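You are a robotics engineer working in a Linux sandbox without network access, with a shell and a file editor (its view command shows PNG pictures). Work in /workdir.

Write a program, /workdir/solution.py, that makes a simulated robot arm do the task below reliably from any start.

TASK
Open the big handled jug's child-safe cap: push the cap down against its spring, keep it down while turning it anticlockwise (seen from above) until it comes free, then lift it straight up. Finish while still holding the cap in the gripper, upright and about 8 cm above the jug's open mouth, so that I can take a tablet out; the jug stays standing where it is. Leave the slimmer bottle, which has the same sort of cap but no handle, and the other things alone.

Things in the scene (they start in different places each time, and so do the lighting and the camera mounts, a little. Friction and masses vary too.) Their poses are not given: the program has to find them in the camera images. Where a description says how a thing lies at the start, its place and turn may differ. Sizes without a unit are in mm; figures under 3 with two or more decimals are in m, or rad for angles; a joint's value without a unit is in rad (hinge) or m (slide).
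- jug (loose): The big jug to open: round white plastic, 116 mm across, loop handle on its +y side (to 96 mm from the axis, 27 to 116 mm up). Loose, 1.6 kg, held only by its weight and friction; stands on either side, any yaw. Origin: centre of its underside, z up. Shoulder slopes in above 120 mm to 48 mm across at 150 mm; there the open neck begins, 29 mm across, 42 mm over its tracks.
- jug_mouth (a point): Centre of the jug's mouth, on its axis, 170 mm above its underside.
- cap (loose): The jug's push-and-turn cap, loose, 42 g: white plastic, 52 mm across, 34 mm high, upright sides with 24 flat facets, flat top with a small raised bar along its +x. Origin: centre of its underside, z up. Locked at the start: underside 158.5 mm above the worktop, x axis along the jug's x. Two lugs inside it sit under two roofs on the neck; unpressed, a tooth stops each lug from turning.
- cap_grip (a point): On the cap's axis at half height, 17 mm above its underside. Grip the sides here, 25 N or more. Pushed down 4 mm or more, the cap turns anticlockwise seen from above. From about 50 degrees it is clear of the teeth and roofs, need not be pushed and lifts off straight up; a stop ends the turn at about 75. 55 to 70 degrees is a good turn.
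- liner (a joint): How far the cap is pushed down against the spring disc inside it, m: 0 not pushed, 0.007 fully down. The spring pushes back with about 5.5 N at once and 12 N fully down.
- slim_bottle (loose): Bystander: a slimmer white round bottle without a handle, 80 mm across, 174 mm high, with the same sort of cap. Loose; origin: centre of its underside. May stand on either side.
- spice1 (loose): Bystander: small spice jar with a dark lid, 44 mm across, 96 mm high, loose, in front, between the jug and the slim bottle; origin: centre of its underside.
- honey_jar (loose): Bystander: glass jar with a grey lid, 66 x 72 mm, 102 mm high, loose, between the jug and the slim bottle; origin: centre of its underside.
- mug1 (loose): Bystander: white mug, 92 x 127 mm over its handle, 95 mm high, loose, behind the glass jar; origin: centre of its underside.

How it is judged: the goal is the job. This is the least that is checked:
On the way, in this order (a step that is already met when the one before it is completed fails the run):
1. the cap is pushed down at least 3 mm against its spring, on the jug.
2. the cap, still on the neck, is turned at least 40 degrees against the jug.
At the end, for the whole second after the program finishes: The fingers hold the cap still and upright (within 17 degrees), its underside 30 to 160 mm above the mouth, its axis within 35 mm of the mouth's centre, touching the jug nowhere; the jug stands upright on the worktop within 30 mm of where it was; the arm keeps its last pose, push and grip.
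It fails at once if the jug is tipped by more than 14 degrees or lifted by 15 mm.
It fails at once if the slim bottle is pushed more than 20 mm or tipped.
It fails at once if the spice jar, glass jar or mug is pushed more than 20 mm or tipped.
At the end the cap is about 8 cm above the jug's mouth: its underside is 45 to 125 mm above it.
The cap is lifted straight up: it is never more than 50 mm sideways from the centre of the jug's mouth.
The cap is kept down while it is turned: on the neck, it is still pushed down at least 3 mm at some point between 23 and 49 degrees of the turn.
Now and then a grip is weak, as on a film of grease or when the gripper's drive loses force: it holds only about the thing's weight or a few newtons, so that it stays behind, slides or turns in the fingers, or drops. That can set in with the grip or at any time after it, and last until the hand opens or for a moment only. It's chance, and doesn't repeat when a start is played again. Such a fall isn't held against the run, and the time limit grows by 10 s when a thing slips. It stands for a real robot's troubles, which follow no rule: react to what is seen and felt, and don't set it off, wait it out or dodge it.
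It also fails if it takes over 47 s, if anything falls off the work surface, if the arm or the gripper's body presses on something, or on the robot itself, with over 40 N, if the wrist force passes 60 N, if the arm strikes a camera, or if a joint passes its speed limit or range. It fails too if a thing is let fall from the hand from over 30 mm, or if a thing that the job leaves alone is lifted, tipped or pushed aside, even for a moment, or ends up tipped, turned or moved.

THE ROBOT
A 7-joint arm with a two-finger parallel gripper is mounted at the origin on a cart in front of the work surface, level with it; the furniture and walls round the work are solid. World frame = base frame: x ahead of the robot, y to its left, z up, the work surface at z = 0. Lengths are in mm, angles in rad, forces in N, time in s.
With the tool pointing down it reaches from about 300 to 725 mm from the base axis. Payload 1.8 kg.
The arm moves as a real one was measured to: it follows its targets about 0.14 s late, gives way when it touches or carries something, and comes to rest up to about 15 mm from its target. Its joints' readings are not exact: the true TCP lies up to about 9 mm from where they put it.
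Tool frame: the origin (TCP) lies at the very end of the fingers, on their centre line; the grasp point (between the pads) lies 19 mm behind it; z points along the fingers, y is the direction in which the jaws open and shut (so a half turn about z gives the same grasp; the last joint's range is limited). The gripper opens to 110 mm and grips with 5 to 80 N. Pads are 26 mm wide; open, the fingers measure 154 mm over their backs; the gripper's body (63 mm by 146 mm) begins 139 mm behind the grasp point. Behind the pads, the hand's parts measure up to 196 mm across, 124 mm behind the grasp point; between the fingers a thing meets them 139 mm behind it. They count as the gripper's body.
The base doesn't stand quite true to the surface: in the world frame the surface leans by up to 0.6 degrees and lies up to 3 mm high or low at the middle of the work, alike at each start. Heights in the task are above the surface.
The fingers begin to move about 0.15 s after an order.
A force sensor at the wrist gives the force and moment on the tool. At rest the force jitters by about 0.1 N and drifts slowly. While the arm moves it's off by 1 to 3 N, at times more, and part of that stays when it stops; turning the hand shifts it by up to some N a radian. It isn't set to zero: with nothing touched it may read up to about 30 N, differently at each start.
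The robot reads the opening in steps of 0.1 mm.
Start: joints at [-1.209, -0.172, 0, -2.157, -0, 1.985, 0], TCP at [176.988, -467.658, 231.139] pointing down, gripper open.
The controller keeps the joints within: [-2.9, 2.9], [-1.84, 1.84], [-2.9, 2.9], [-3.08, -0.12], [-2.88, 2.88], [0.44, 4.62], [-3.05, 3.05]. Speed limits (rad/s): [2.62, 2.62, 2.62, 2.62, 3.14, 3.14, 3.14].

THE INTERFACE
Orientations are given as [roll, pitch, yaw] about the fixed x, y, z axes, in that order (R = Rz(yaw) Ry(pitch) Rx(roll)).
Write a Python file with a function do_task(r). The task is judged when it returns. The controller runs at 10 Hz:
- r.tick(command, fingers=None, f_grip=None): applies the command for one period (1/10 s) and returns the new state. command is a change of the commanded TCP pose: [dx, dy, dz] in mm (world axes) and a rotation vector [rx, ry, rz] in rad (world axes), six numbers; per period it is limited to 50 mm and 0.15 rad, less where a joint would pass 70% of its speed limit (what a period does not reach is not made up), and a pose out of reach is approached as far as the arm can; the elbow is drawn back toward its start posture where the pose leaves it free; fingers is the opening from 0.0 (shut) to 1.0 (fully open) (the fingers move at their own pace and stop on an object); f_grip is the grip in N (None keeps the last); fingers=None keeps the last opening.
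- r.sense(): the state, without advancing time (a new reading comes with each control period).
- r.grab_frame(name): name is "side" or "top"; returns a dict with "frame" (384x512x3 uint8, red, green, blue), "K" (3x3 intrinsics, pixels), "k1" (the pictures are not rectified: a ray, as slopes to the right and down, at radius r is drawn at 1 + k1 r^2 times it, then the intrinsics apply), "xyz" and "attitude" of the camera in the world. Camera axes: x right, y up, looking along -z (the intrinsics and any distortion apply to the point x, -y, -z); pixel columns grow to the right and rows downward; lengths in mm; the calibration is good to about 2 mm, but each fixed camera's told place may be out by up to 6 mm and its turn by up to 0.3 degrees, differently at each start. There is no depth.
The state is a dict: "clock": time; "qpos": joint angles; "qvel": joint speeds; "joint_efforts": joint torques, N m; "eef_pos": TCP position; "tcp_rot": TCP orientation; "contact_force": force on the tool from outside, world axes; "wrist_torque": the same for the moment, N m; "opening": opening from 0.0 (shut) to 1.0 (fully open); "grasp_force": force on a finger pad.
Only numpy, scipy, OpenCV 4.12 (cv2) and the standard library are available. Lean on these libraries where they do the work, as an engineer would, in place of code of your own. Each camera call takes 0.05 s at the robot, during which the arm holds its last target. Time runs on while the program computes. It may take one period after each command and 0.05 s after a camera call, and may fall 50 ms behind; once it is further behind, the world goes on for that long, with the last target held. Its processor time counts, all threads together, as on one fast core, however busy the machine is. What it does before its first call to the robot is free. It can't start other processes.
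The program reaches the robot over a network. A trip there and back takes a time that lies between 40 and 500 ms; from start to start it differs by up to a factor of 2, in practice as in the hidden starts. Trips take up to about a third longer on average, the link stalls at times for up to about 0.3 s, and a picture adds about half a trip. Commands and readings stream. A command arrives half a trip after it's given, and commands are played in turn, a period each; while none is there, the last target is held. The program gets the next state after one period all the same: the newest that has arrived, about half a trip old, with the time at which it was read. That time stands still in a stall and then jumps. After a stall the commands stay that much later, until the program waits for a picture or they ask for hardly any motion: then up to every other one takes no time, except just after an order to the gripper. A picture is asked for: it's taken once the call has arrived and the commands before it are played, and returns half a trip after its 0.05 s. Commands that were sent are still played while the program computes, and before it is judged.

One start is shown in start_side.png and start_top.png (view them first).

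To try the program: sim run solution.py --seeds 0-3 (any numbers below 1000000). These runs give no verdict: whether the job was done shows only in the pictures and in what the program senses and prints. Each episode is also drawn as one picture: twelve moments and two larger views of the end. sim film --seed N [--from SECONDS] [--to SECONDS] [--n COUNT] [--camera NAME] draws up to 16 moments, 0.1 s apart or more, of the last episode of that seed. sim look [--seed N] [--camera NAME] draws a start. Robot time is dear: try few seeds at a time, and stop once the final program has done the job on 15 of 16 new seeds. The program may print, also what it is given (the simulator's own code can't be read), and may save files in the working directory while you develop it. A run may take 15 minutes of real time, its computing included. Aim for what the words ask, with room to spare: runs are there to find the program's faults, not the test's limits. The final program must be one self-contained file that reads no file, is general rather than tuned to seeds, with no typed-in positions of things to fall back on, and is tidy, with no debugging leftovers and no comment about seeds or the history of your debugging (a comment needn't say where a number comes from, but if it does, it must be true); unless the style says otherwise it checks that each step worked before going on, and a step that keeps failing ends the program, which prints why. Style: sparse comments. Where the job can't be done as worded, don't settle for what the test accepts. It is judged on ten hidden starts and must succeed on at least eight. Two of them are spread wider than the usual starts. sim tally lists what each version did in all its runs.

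View /workdir/start_side.png

View /workdir/start_top.png

```bash
cd /workdir; ls -la; sim --help; sim run --help; sim look --help; nproc; python3 -V
```

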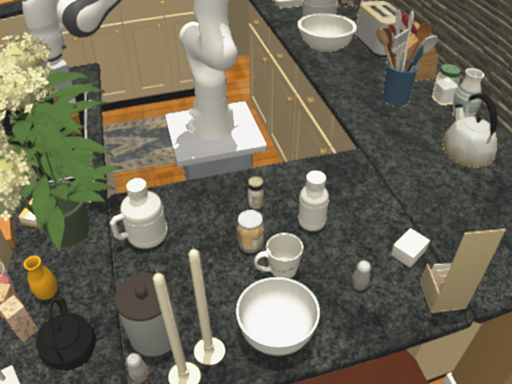

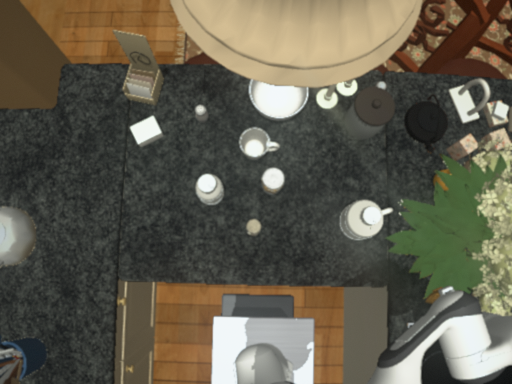

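```text
total 584
drwxr-xr-x  3 agent agent   4096 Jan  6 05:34 .
drwxr-xr-x 23 root  root    4096 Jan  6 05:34 ..
drwxr-xr-x  2 agent agent   4096 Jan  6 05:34 pics
-rw-r--r--  1 agent agent 308401 Jan  1  1970 start_side.png
-rw-r--r--  1 agent agent 273179 Jan  1  1970 start_top.png
usage: sim [-h] {run,look,film,tally} ...

positional arguments:
  {run,look,film,tally}

options:
  -h, --help            show this help message and exit
usage: sim run [-h] [--seeds SEEDS] [--film] program

positional arguments:
  program

options:
  -h, --help     show this help message and exit
  --seeds SEEDS
  --film
usage: sim look [-h] [--seed SEED] [--camera CAMERA]

options:
  -h, --help       show this help message and exit
  --seed SEED
  --camera CAMERA
4
Python 3.13.15
```

```bash
cd /workdir; mkdir -p data; cat > grab.py <<'E'
import numpy as np, pickle, time, os
def do_task(r):
    s=r.sense(); print(s)
    d={n:r.grab_frame(n) for n in ('side','top')}
    for n in d: print(n,{k:v for k,v in d[n].items() if k!='frame'})
    print(r.sense()['clock'])
    k=abs(hash(tuple(np.round(d['top']['xyz'],3))))%100000
    print('file',k)
    pickle.dump(d,open(f'data/g{k}.pkl','wb'))
E
sim run grab.py --seeds 0-3; sim look --seed 5; ls pics data; sim tally
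```

```text
seed 0: ran (1.7 s)
  peaks (forces smoothed over 0.04 s; joint_speed as a share of its limit): {'wrist_N': 0.06, 'joint_speed': 0.0}
  printed:
    {'clock': 0.0, 'qpos': array([-1.20900446e+00, -1.72452066e-01,  3.49312609e-05, -2.15722452e+00,
           -2.08848068e-07,  1.98513261e+00,  8.38214556e-06]), 'qvel': array([-3.78540452e-03, -1.33055010e-03, -2.99950840e-03, -4.74296738e-05,
            1.98179998e-03,  4.89218355e-03,  2.48259811e-04]), 'joint_efforts': array([-2.28045848e-01, -2.70323384e+01, -4.10931500e-01,  2.50674739e+01,
            7.09079098e-01,  2.62356724e+00, -2.10170052e-02]), 'eef_pos': array([ 176.96440476, -467.55644399,  231.26741194]), 'tcp_rot': array([ 3.14158647e+00, -3.60156432e-04, -1.20897834e+00]), 'contact_force': array([ 2.40748389,  4.57538373, -7.66046312]), 'wrist_torque': array([ 0.14569045, -0.01095468,  0.03788249]), 'grasp_force': 0.0, 'opening': 1.0004343891402716}
    side {'K': array([[491.90213267,   0.        , 264.48814258],
           [  0.        , 491.90213267, 191.99660542],
           [  0.        ,   0.        ,   1.        ]]), 'k1': -0.20856686331695198, 'xyz': array([1426.07347593, -219.9003817 , 1050.4812133 ]), 'attitude': array([0.79081543, 0.0089698 , 1.28038073])}
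    top {'K': array([[448.88836801,   0.        , 252.98354772],
           [  0.        , 448.88836801, 190.943593  ],
           [  0.        ,   0.        ,   1.        ]]), 'k1': -0.14540861845116493, 'xyz': array([ 327.31625  ,   69.1332399, 1421.6829253]), 'attitude': array([ 0.17498954, -0.00206118, -1.56820662])}
    0.35
    file 82603
seed 1: ran (1.6 s)
  peaks (forces smoothed over 0.04 s; joint_speed as a share of its limit): {'wrist_N': 0.06, 'joint_speed': 0.0}
  printed:
    {'clock': 0.0, 'qpos': array([-1.20899908e+00, -1.72447142e-01,  2.74387332e-05, -2.15722987e+00,
            1.30883723e-06,  1.98514682e+00, -2.23713347e-06]), 'qvel': array([-3.24665397e-03,  3.76834197e-05,  4.02953899e-03,  3.13979220e-03,
            2.44426709e-03,  2.09564756e-03,  1.30377035e-03]), 'joint_efforts': array([-2.27464929e-01, -2.70280158e+01, -4.08853474e-01,  2.50726194e+01,
            7.12929605e-01,  2.62522742e+00, -2.10846853e-02]), 'eef_pos': array([ 176.96475601, -467.55862447,  231.26367396]), 'tcp_rot': array([ 3.14158914e+00, -3.64095647e-04, -1.20897034e+00]), 'contact_force': array([ 0.66703927, -4.39877974, -1.9763505 ]), 'wrist_torque': array([ 0.011905  , -0.00706187,  0.00778408]), 'grasp_force': 0.0, 'opening': 1.0004343891402716}
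    side {'K': array([[491.90213267,   0.        , 264.48814258],
           [  0.        , 491.90213267, 191.99660542],
           [  0.        ,   0.        ,   1.        ]]), 'k1': -0.20856686331695198, 'xyz': array([1443.45233541, -214.912934  , 1073.83743525]), 'attitude': array([0.77561076, 0.00601403, 1.29935932])}
    top {'K': array([[448.88836801,   0.        , 252.98354772],
           [  0.        , 448.88836801, 190.943593  ],
           [  0.        ,   0.        ,   1.        ]]), 'k1': -0.14540861845116493, 'xyz': array([ 327.13168111,   58.44344598, 1417.1954805 ]), 'attitude': array([ 0.1505185 , -0.00361226, -1.5899616 ])}
    0.2667
    file 39563
seed 2: ran (1.62 s)
  peaks (forces smoothed over 0.04 s; joint_speed as a share of its limit): {'wrist_N': 0.06, 'joint_speed': 0.0}
  printed:
    {'clock': 0.0, 'qpos': array([-1.20899185e+00, -1.72446958e-01,  3.08941535e-05, -2.15722502e+00,
           -4.53639116e-06,  1.98515113e+00,  1.34336362e-06]), 'qvel': array([ 0.00219546,  0.00150765,  0.00225959, -0.00273335,  0.00198946,
            0.00021579,  0.00016492]), 'joint_efforts': array([-2.28123829e-01, -2.70319835e+01, -4.15313924e-01,  2.50674267e+01,
            7.10263318e-01,  2.62386061e+00, -2.56925682e-02]), 'eef_pos': array([ 176.96938085, -467.56067298,  231.26625383]), 'tcp_rot': array([ 3.14158320e+00, -3.73068789e-04, -1.20896093e+00]), 'contact_force': array([-0.18046446, -1.64584344, -6.58383124]), 'wrist_torque': array([ 0.0405964 , -0.09534824,  0.02176649]), 'grasp_force': 0.0, 'opening': 1.0004343891402716}
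    side {'K': array([[491.90213267,   0.        , 264.48814258],
           [  0.        , 491.90213267, 191.99660542],
           [  0.        ,   0.        ,   1.        ]]), 'k1': -0.20856686331695198, 'xyz': array([1448.57415157, -219.96471286, 1068.96818153]), 'attitude': array([0.78549579, 0.00654831, 1.25667211])}
    top {'K': array([[448.88836801,   0.        , 252.98354772],
           [  0.        , 448.88836801, 190.943593  ],
           [  0.        ,   0.        ,   1.        ]]), 'k1': -0.14540861845116493, 'xyz': array([ 313.15184489,   50.91373855, 1445.94203511]), 'attitude': array([ 0.17047831,  0.00797884, -1.59983205])}
    0.2833
    file 77761
seed 3: ran (1.57 s)
  peaks (forces smoothed over 0.04 s; joint_speed as a share of its limit): {'wrist_N': 0.06, 'joint_speed': 0.0}
  printed:
    {'clock': 0.0, 'qpos': array([-1.20899706e+00, -1.72447925e-01,  2.55280615e-05, -2.15722563e+00,
            8.53974782e-06,  1.98514399e+00,  3.03748813e-06]), 'qvel': array([ 0.00027235,  0.00223477, -0.00067535, -0.00187554,  0.00020453,
           -0.00294257, -0.00031553]), 'joint_efforts': array([-2.23735275e-01, -2.70301376e+01, -4.13057148e-01,  2.50634791e+01,
            7.10150938e-01,  2.62636955e+00, -2.01825425e-02]), 'eef_pos': array([ 176.96708828, -467.55870778,  231.26581905]), 'tcp_rot': array([-3.14158921e+00, -3.66283835e-04, -1.20897839e+00]), 'contact_force': array([2.17083522, 0.01998729, 0.2588173 ]), 'wrist_torque': array([-0.0034929 , -0.03058487,  0.01388416]), 'grasp_force': 0.0, 'opening': 1.0004343891402716}
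    side {'K': array([[491.90213267,   0.        , 264.48814258],
           [  0.        , 491.90213267, 191.99660542],
           [  0.        ,   0.        ,   1.        ]]), 'k1': -0.20856686331695198, 'xyz': array([1425.55651504, -222.42083418, 1065.46296248]), 'attitude': array([ 0.7681892, -0.0174839,  1.2741851])}
    top {'K': array([[448.88836801,   0.        , 252.98354772],
           [  0.        , 448.88836801, 190.943593  ],
           [  0.        ,   0.        ,   1.        ]]), 'k1': -0.14540861845116493, 'xyz': array([ 328.44599488,   50.48851248, 1440.99233221]), 'attitude': array([ 0.15762925,  0.00487023, -1.58313422])}
    0.2417
    file 54416
4 run
picture: /workdir/pics/look_1.png
data:
g39563.pkl
g54416.pkl
g77761.pkl
g82603.pkl

pics:
look_1.png
version 1, grab.py: 4 runs, on seeds 0-3; peak wrist force 0 N, highest fall 0 mm, largest shift of a thing to be left alone 0 mm
The program as it stands hasn't run.
```

```bash
cd /workdir; for s in $(seq 4 27); do sim look --seed $s; done | tail -3; python3 -c "
import cv2;print(cv2.imread('pics/look_1.png').shape)"; ls pics
```

View /workdir/pics/look_1.png

```text
picture: /workdir/pics/look_23.png
picture: /workdir/pics/look_24.png
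picture: /workdir/pics/look_25.png
(384, 512, 3)
look_1.png
look_10.png
look_11.png
look_12.png
look_13.png
look_14.png
look_15.png
look_16.png
look_17.png
look_18.png
look_19.png
look_2.png
look_20.png
look_21.png
look_22.png
look_23.png
look_24.png
look_25.png
look_3.png
look_4.png
look_5.png
look_6.png
look_7.png
look_8.png
look_9.png
```

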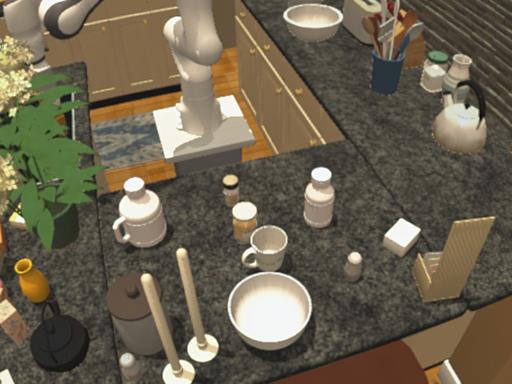

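```bash
cd /workdir; for s in $(seq 4 27); do sim look --seed $s --camera top; done | tail -1; python3 -c "
import cv2,numpy as np
for nm,o,sl in (('side',2,np.s_[120:330,50:400]),('top',26,np.s_[90:300,120:470])):
  im=[cv2.imread(f'pics/look_{i+o}.png')[sl] for i in range(24)]
  cv2.imwrite(f'm_{nm}.png',np.vstack([np.hstack(im[i*4:i*4+4]) for i in range(6)]))
"
```

View /workdir/m_side.png

View /workdir/m_top.png

```text
picture: /workdir/pics/look_49.png
```

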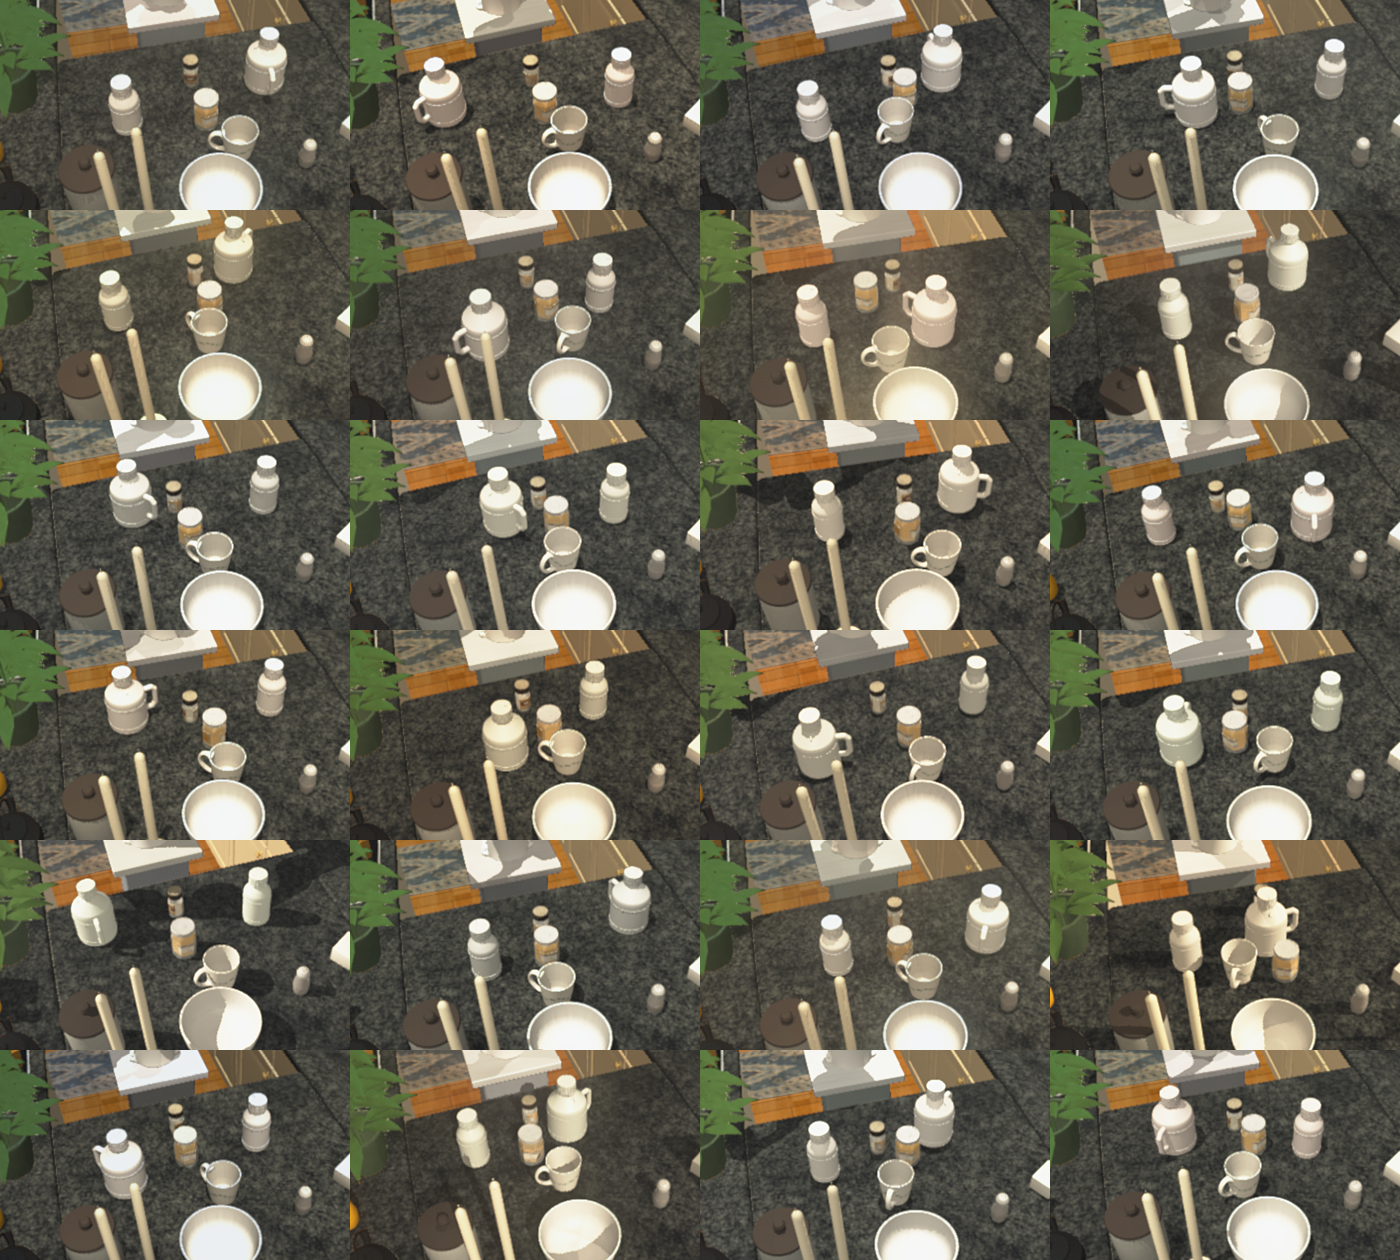

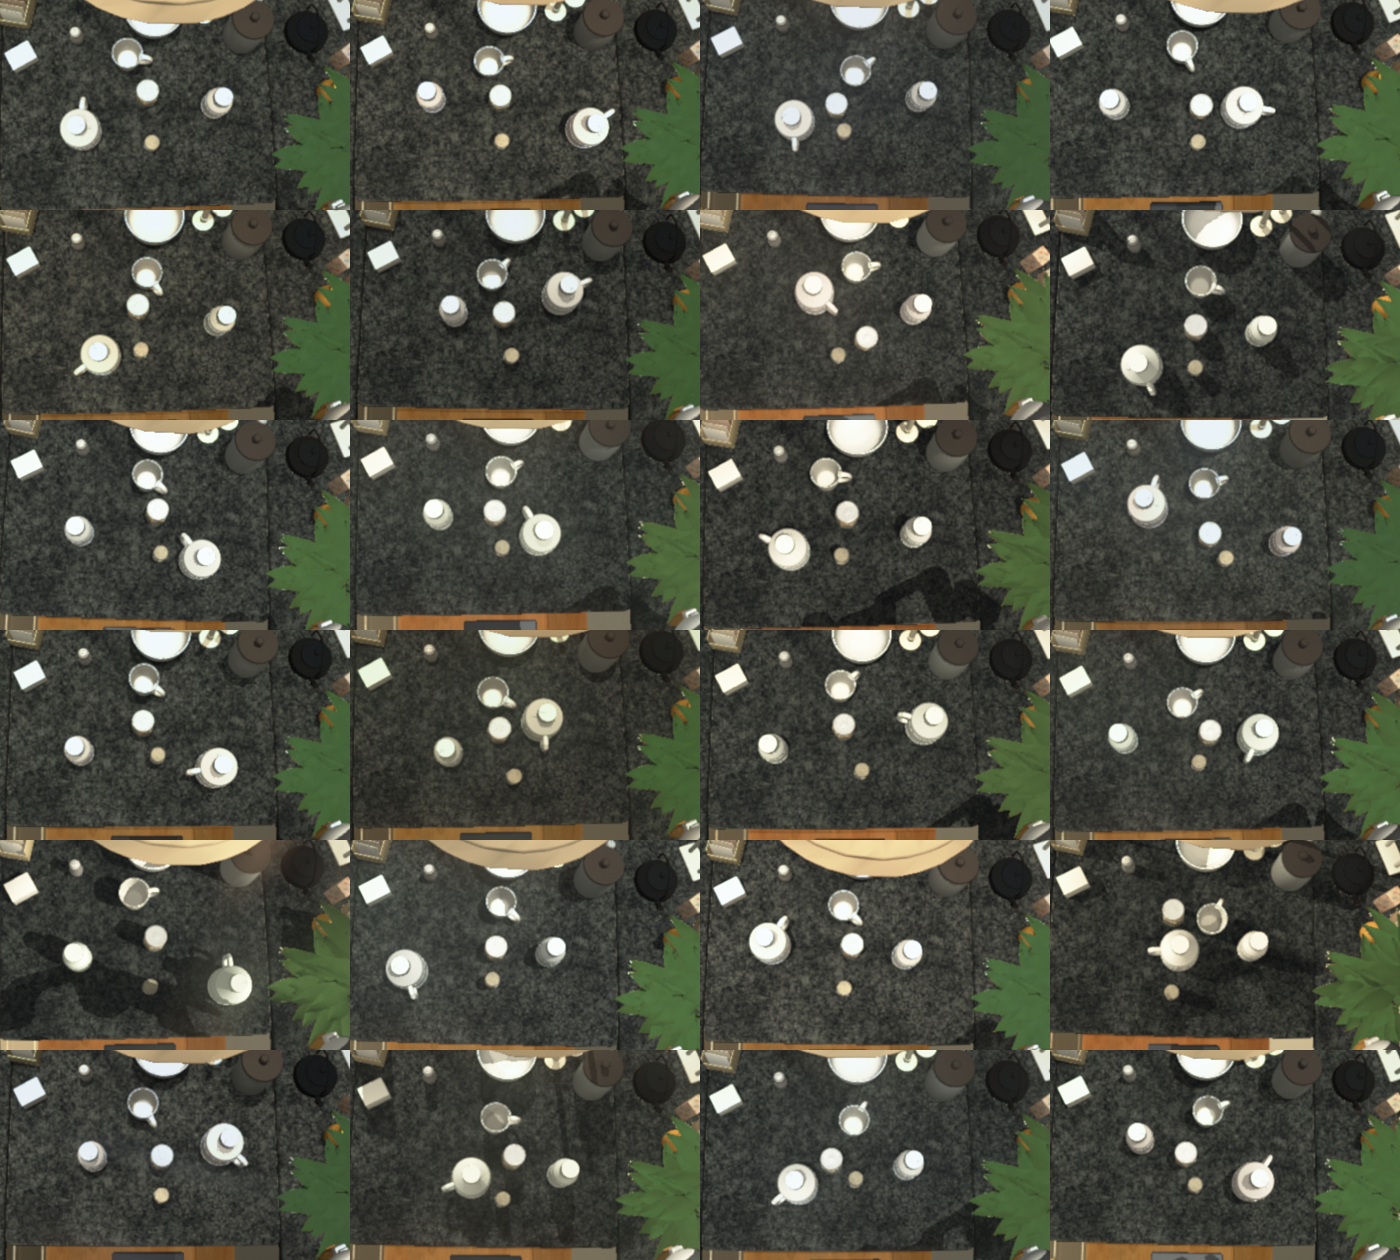

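```bash
cd /workdir; cat > vis.py <<'E'
import cv2
import numpy as np
from scipy import ndimage, optimize
from scipy.spatial.transform import Rotation

CAP_DIAMETER, CAP_HEIGHT, CAP_UNDERSIDE = 52.0, 34.0, 158.5
CAP_TOP = CAP_UNDERSIDE + CAP_HEIGHT
JUG_BODY = [(58, 0), (58, 120), (24, 150)]
JUG_CAP = [(26, CAP_UNDERSIDE), (26, CAP_TOP)]

class View:
    def __init__(self, shot):
        self.K, self.k1, self.xyz = shot["K"], shot["k1"], np.asarray(shot["xyz"])
        self.R = Rotation.from_euler("xyz", shot["attitude"]).as_matrix() * [1, -1, -1]
        self.white = np.log(shot["frame"].min(axis=2).astype(np.float32) + 40)

    def project(self, points):
        p = (points - self.xyz) @ self.R
        ray = p[..., :2] / p[..., 2:]
        ray = ray * (1 + self.k1 * (ray ** 2).sum(-1, keepdims=True))
        return ray * np.diag(self.K)[:2] + self.K[:2, 2]

    def sample(self, px):
        return ndimage.map_coordinates(self.white, [px[..., 1], px[..., 0]], order=1, mode="nearest")

    def hull(self, xy, profile):
        a = np.linspace(0, 2 * np.pi, 36, endpoint=False)
        rings = [np.c_[xy[0] + r * np.cos(a), xy[1] + r * np.sin(a), np.full_like(a, z)] for r, z in profile]
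        return cv2.convexHull(self.project(np.vstack(rings)).astype(np.float32))[:, 0]

    def outline(self, xy, parts):
        """Evenly spaced silhouette points of stacked round parts, with outward normals."""
        hulls = [self.hull(xy, part) for part in parts]
        points, normals = [], []
        for hull in hulls:
            edge = np.roll(hull, -1, axis=0) - hull
            length = np.linalg.norm(edge, axis=1)
            start = np.r_[0, np.cumsum(length)]
            s = np.arange(0, start[-1], 2.0)
            i = np.searchsorted(start, s, side="right") - 1
            along = edge[i] / length[i, None]
            p = hull[i] + along * (s - start[i])[:, None]
            free = [all(cv2.pointPolygonTest(o, tuple(q), True) < -1.5 for o in hulls if o is not hull) for q in p]
            points.append(p[free])
            normals.append(along[free][:, ::-1] * [1, -1])
        return np.vstack(points), np.vstack(normals)

    def contrast(self, points, normals, reach):
        step = self.sample(points - reach * normals) - self.sample(points + reach * normals)
        return np.tanh(step).mean(axis=-1)

def fit(views, xy, parts, height):
    xy = np.array(xy, float)
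    for span, reach in ((16, 2.5), (4, 1.5)):
        g = np.linspace(-span, span, 13)
        grid = xy + np.stack(np.meshgrid(g, g), -1).reshape(-1, 2)
        score = 0
        for v in views:
            p, n = v.outline(xy, parts)
            shift = v.project(np.c_[grid, np.full(len(grid), height)]) - v.project(np.r_[xy, height])
            score = score + v.contrast(p + shift[:, None], n, reach) / len(views)
        xy = grid[score.argmax()]
    return xy, score.max()

def candidates(top):
    cell=4
    x, y = np.meshgrid(np.arange(230, 800, cell), np.arange(-520, 520, cell), indexing="ij")
    plan = top.sample(top.project(np.stack([x, y, np.full(x.shape, 90)], -1)))
    g = np.arange(-20, 21) * cell
    r = np.hypot(*np.meshgrid(g, g))
    inner, outer = (r > 40) & (r < 54), (r > 66) & (r < 80)
    score = cv2.filter2D(plan, -1, inner / inner.sum() - outer / outer.sum())
    peaks = np.flatnonzero(score == ndimage.maximum_filter(score, 15))
    peaks = peaks[np.argsort(-score.flat[peaks])[:5]]
    return np.c_[x.flat[peaks], y.flat[peaks]], score.flat[peaks]

if __name__=='__main__':
    import glob,pickle,time
    rows=[]
    for f in sorted(glob.glob('data/g*.pkl')):
        d=pickle.load(open(f,'rb')); t=time.time()
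        V=[View(d['top']),View(d['side'])]
        c,s=candidates(V[0]); res=[]
        for xy,ss in zip(c,s):
            a=fit(V[:1],xy,[JUG_BODY,JUG_CAP],100); b=fit(V[1:],a[0],[JUG_BODY,JUG_CAP],100)
            print(f,xy,round(ss,2),np.round(a[0],1),round(a[1],2),np.round(b[0],1),round(b[1],2)); res.append((a,b))
        print(time.time()-t)
        best=max(res,key=lambda q:q[0][1]+q[1][1]); ims=[]
        for v,n,(xy,_) in zip(V,('top','side'),best):
            p,nn=v.outline(xy,[JUG_BODY,JUG_CAP]); c0=(p.mean(0)-45).astype(int)
            im=cv2.resize(d[n]['frame'][c0[1]:c0[1]+90,c0[0]:c0[0]+90,::-1],None,fx=4,fy=4,interpolation=cv2.INTER_CUBIC)
            for q in p: cv2.circle(im,tuple(((q-c0+.5)*4).astype(int)),1,(0,0,255),-1)
            ims.append(im)
        rows.append(np.vstack(ims))
    cv2.imwrite('ov.png',np.hstack(rows[:4]))
E
python3 vis.py
```

View /workdir/ov.png

```text
data/g39563.pkl [ 622 -220] 0.83 [ 616. -214.] 0.59 [ 618.7 -222.7] 0.5
data/g39563.pkl [682  32] 0.65 [702.   41.3] 0.19 [702.   50.7] 0.07
data/g39563.pkl [710 380] 0.47 [722. 378.] 0.17 [715.3 398. ] 0.11
data/g39563.pkl [774 -20] 0.46 [774. -20.] 0.08 [762. -16.] 0.05
data/g39563.pkl [494 224] 0.38 [492. 220.] 0.17 [512.  231.3] 0.17
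0.058951616287231445
data/g54416.pkl [ 526 -236] 0.88 [ 526.  -233.3] 0.59 [ 524.7 -226.7] 0.52
data/g54416.pkl [694  -4] 0.6 [676.7 -10.7] 0.18 [665.3  -4. ] 0.07
data/g54416.pkl [770 -32] 0.49 [750. -20.] 0.07 [748.7   0. ] 0.09
data/g54416.pkl [706 384] 0.46 [725.3 366.7] 0.17 [729.3 386. ] 0.09
data/g54416.pkl [462 176] 0.42 [466.7 178.7] 0.2 [476.7 180. ] 0.15
0.052275896072387695
data/g77761.pkl [602 108] 0.89 [601.3 106. ] 0.61 [603.3 108. ] 0.53
data/g77761.pkl [678 -24] 0.61 [698.  -33.3] 0.23 [692.  -38.7] 0.1
data/g77761.pkl [ 526 -156] 0.51 [ 521.3 -150.7] 0.21 [ 501.3 -150.7] 0.18
data/g77761.pkl [710 392] 0.48 [700.7 386. ] 0.18 [718. 406.] 0.11
data/g77761.pkl [762 -28] 0.36 [782.  -21.3] 0.04 [792.7 -40. ] 0.06
0.05150747299194336
data/g82603.pkl [494  80] 1.02 [492.7  78. ] 0.66 [482.7  82.7] 0.61
data/g82603.pkl [718  56] 0.62 [698.   51.3] 0.2 [682.7  54. ] 0.09
data/g82603.pkl [ 542 -176] 0.53 [ 536.  -179.3] 0.23 [ 537.3 -186.7] 0.17
data/g82603.pkl [710 388] 0.46 [728.7 371.3] 0.17 [720. 390.] 0.08
data/g82603.pkl [762 -24] 0.4 [782. -28.] 0.08 [764.7 -14.7] 0.03
0.04829049110412598
```

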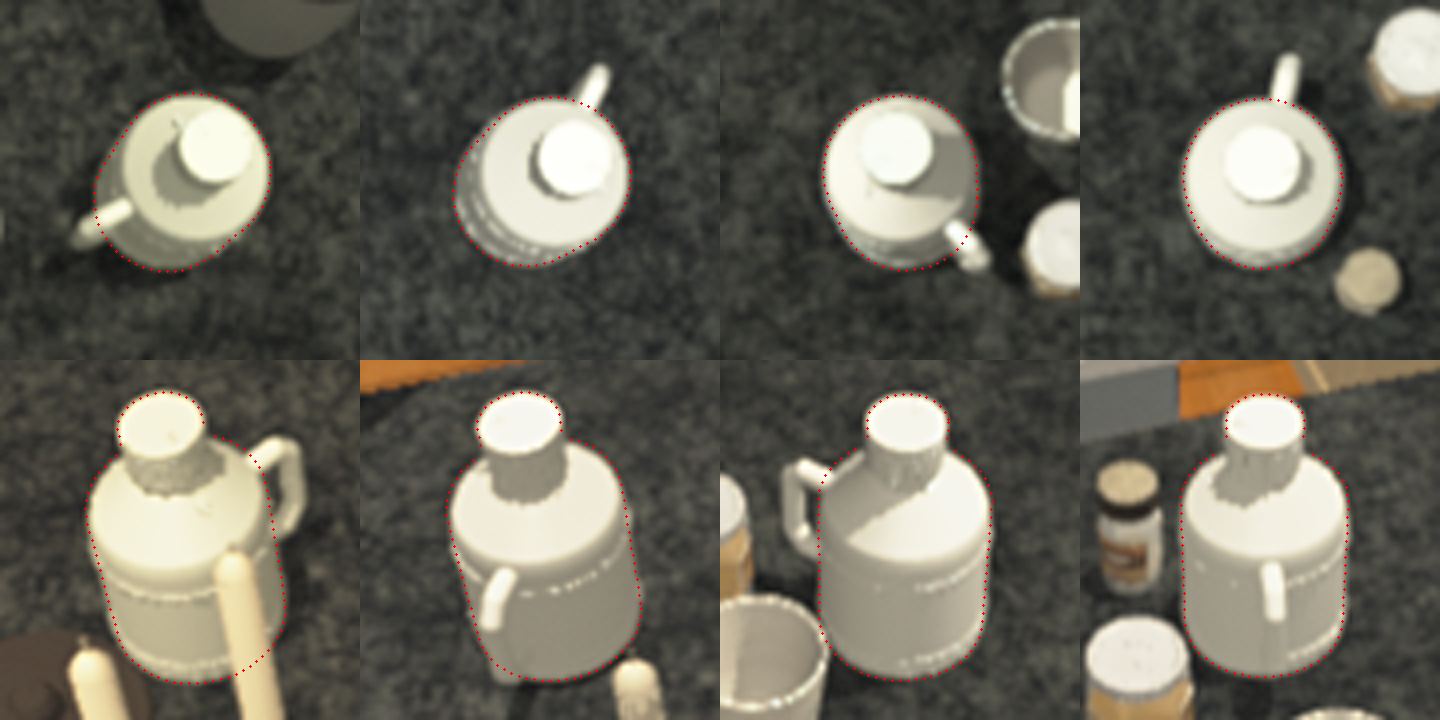

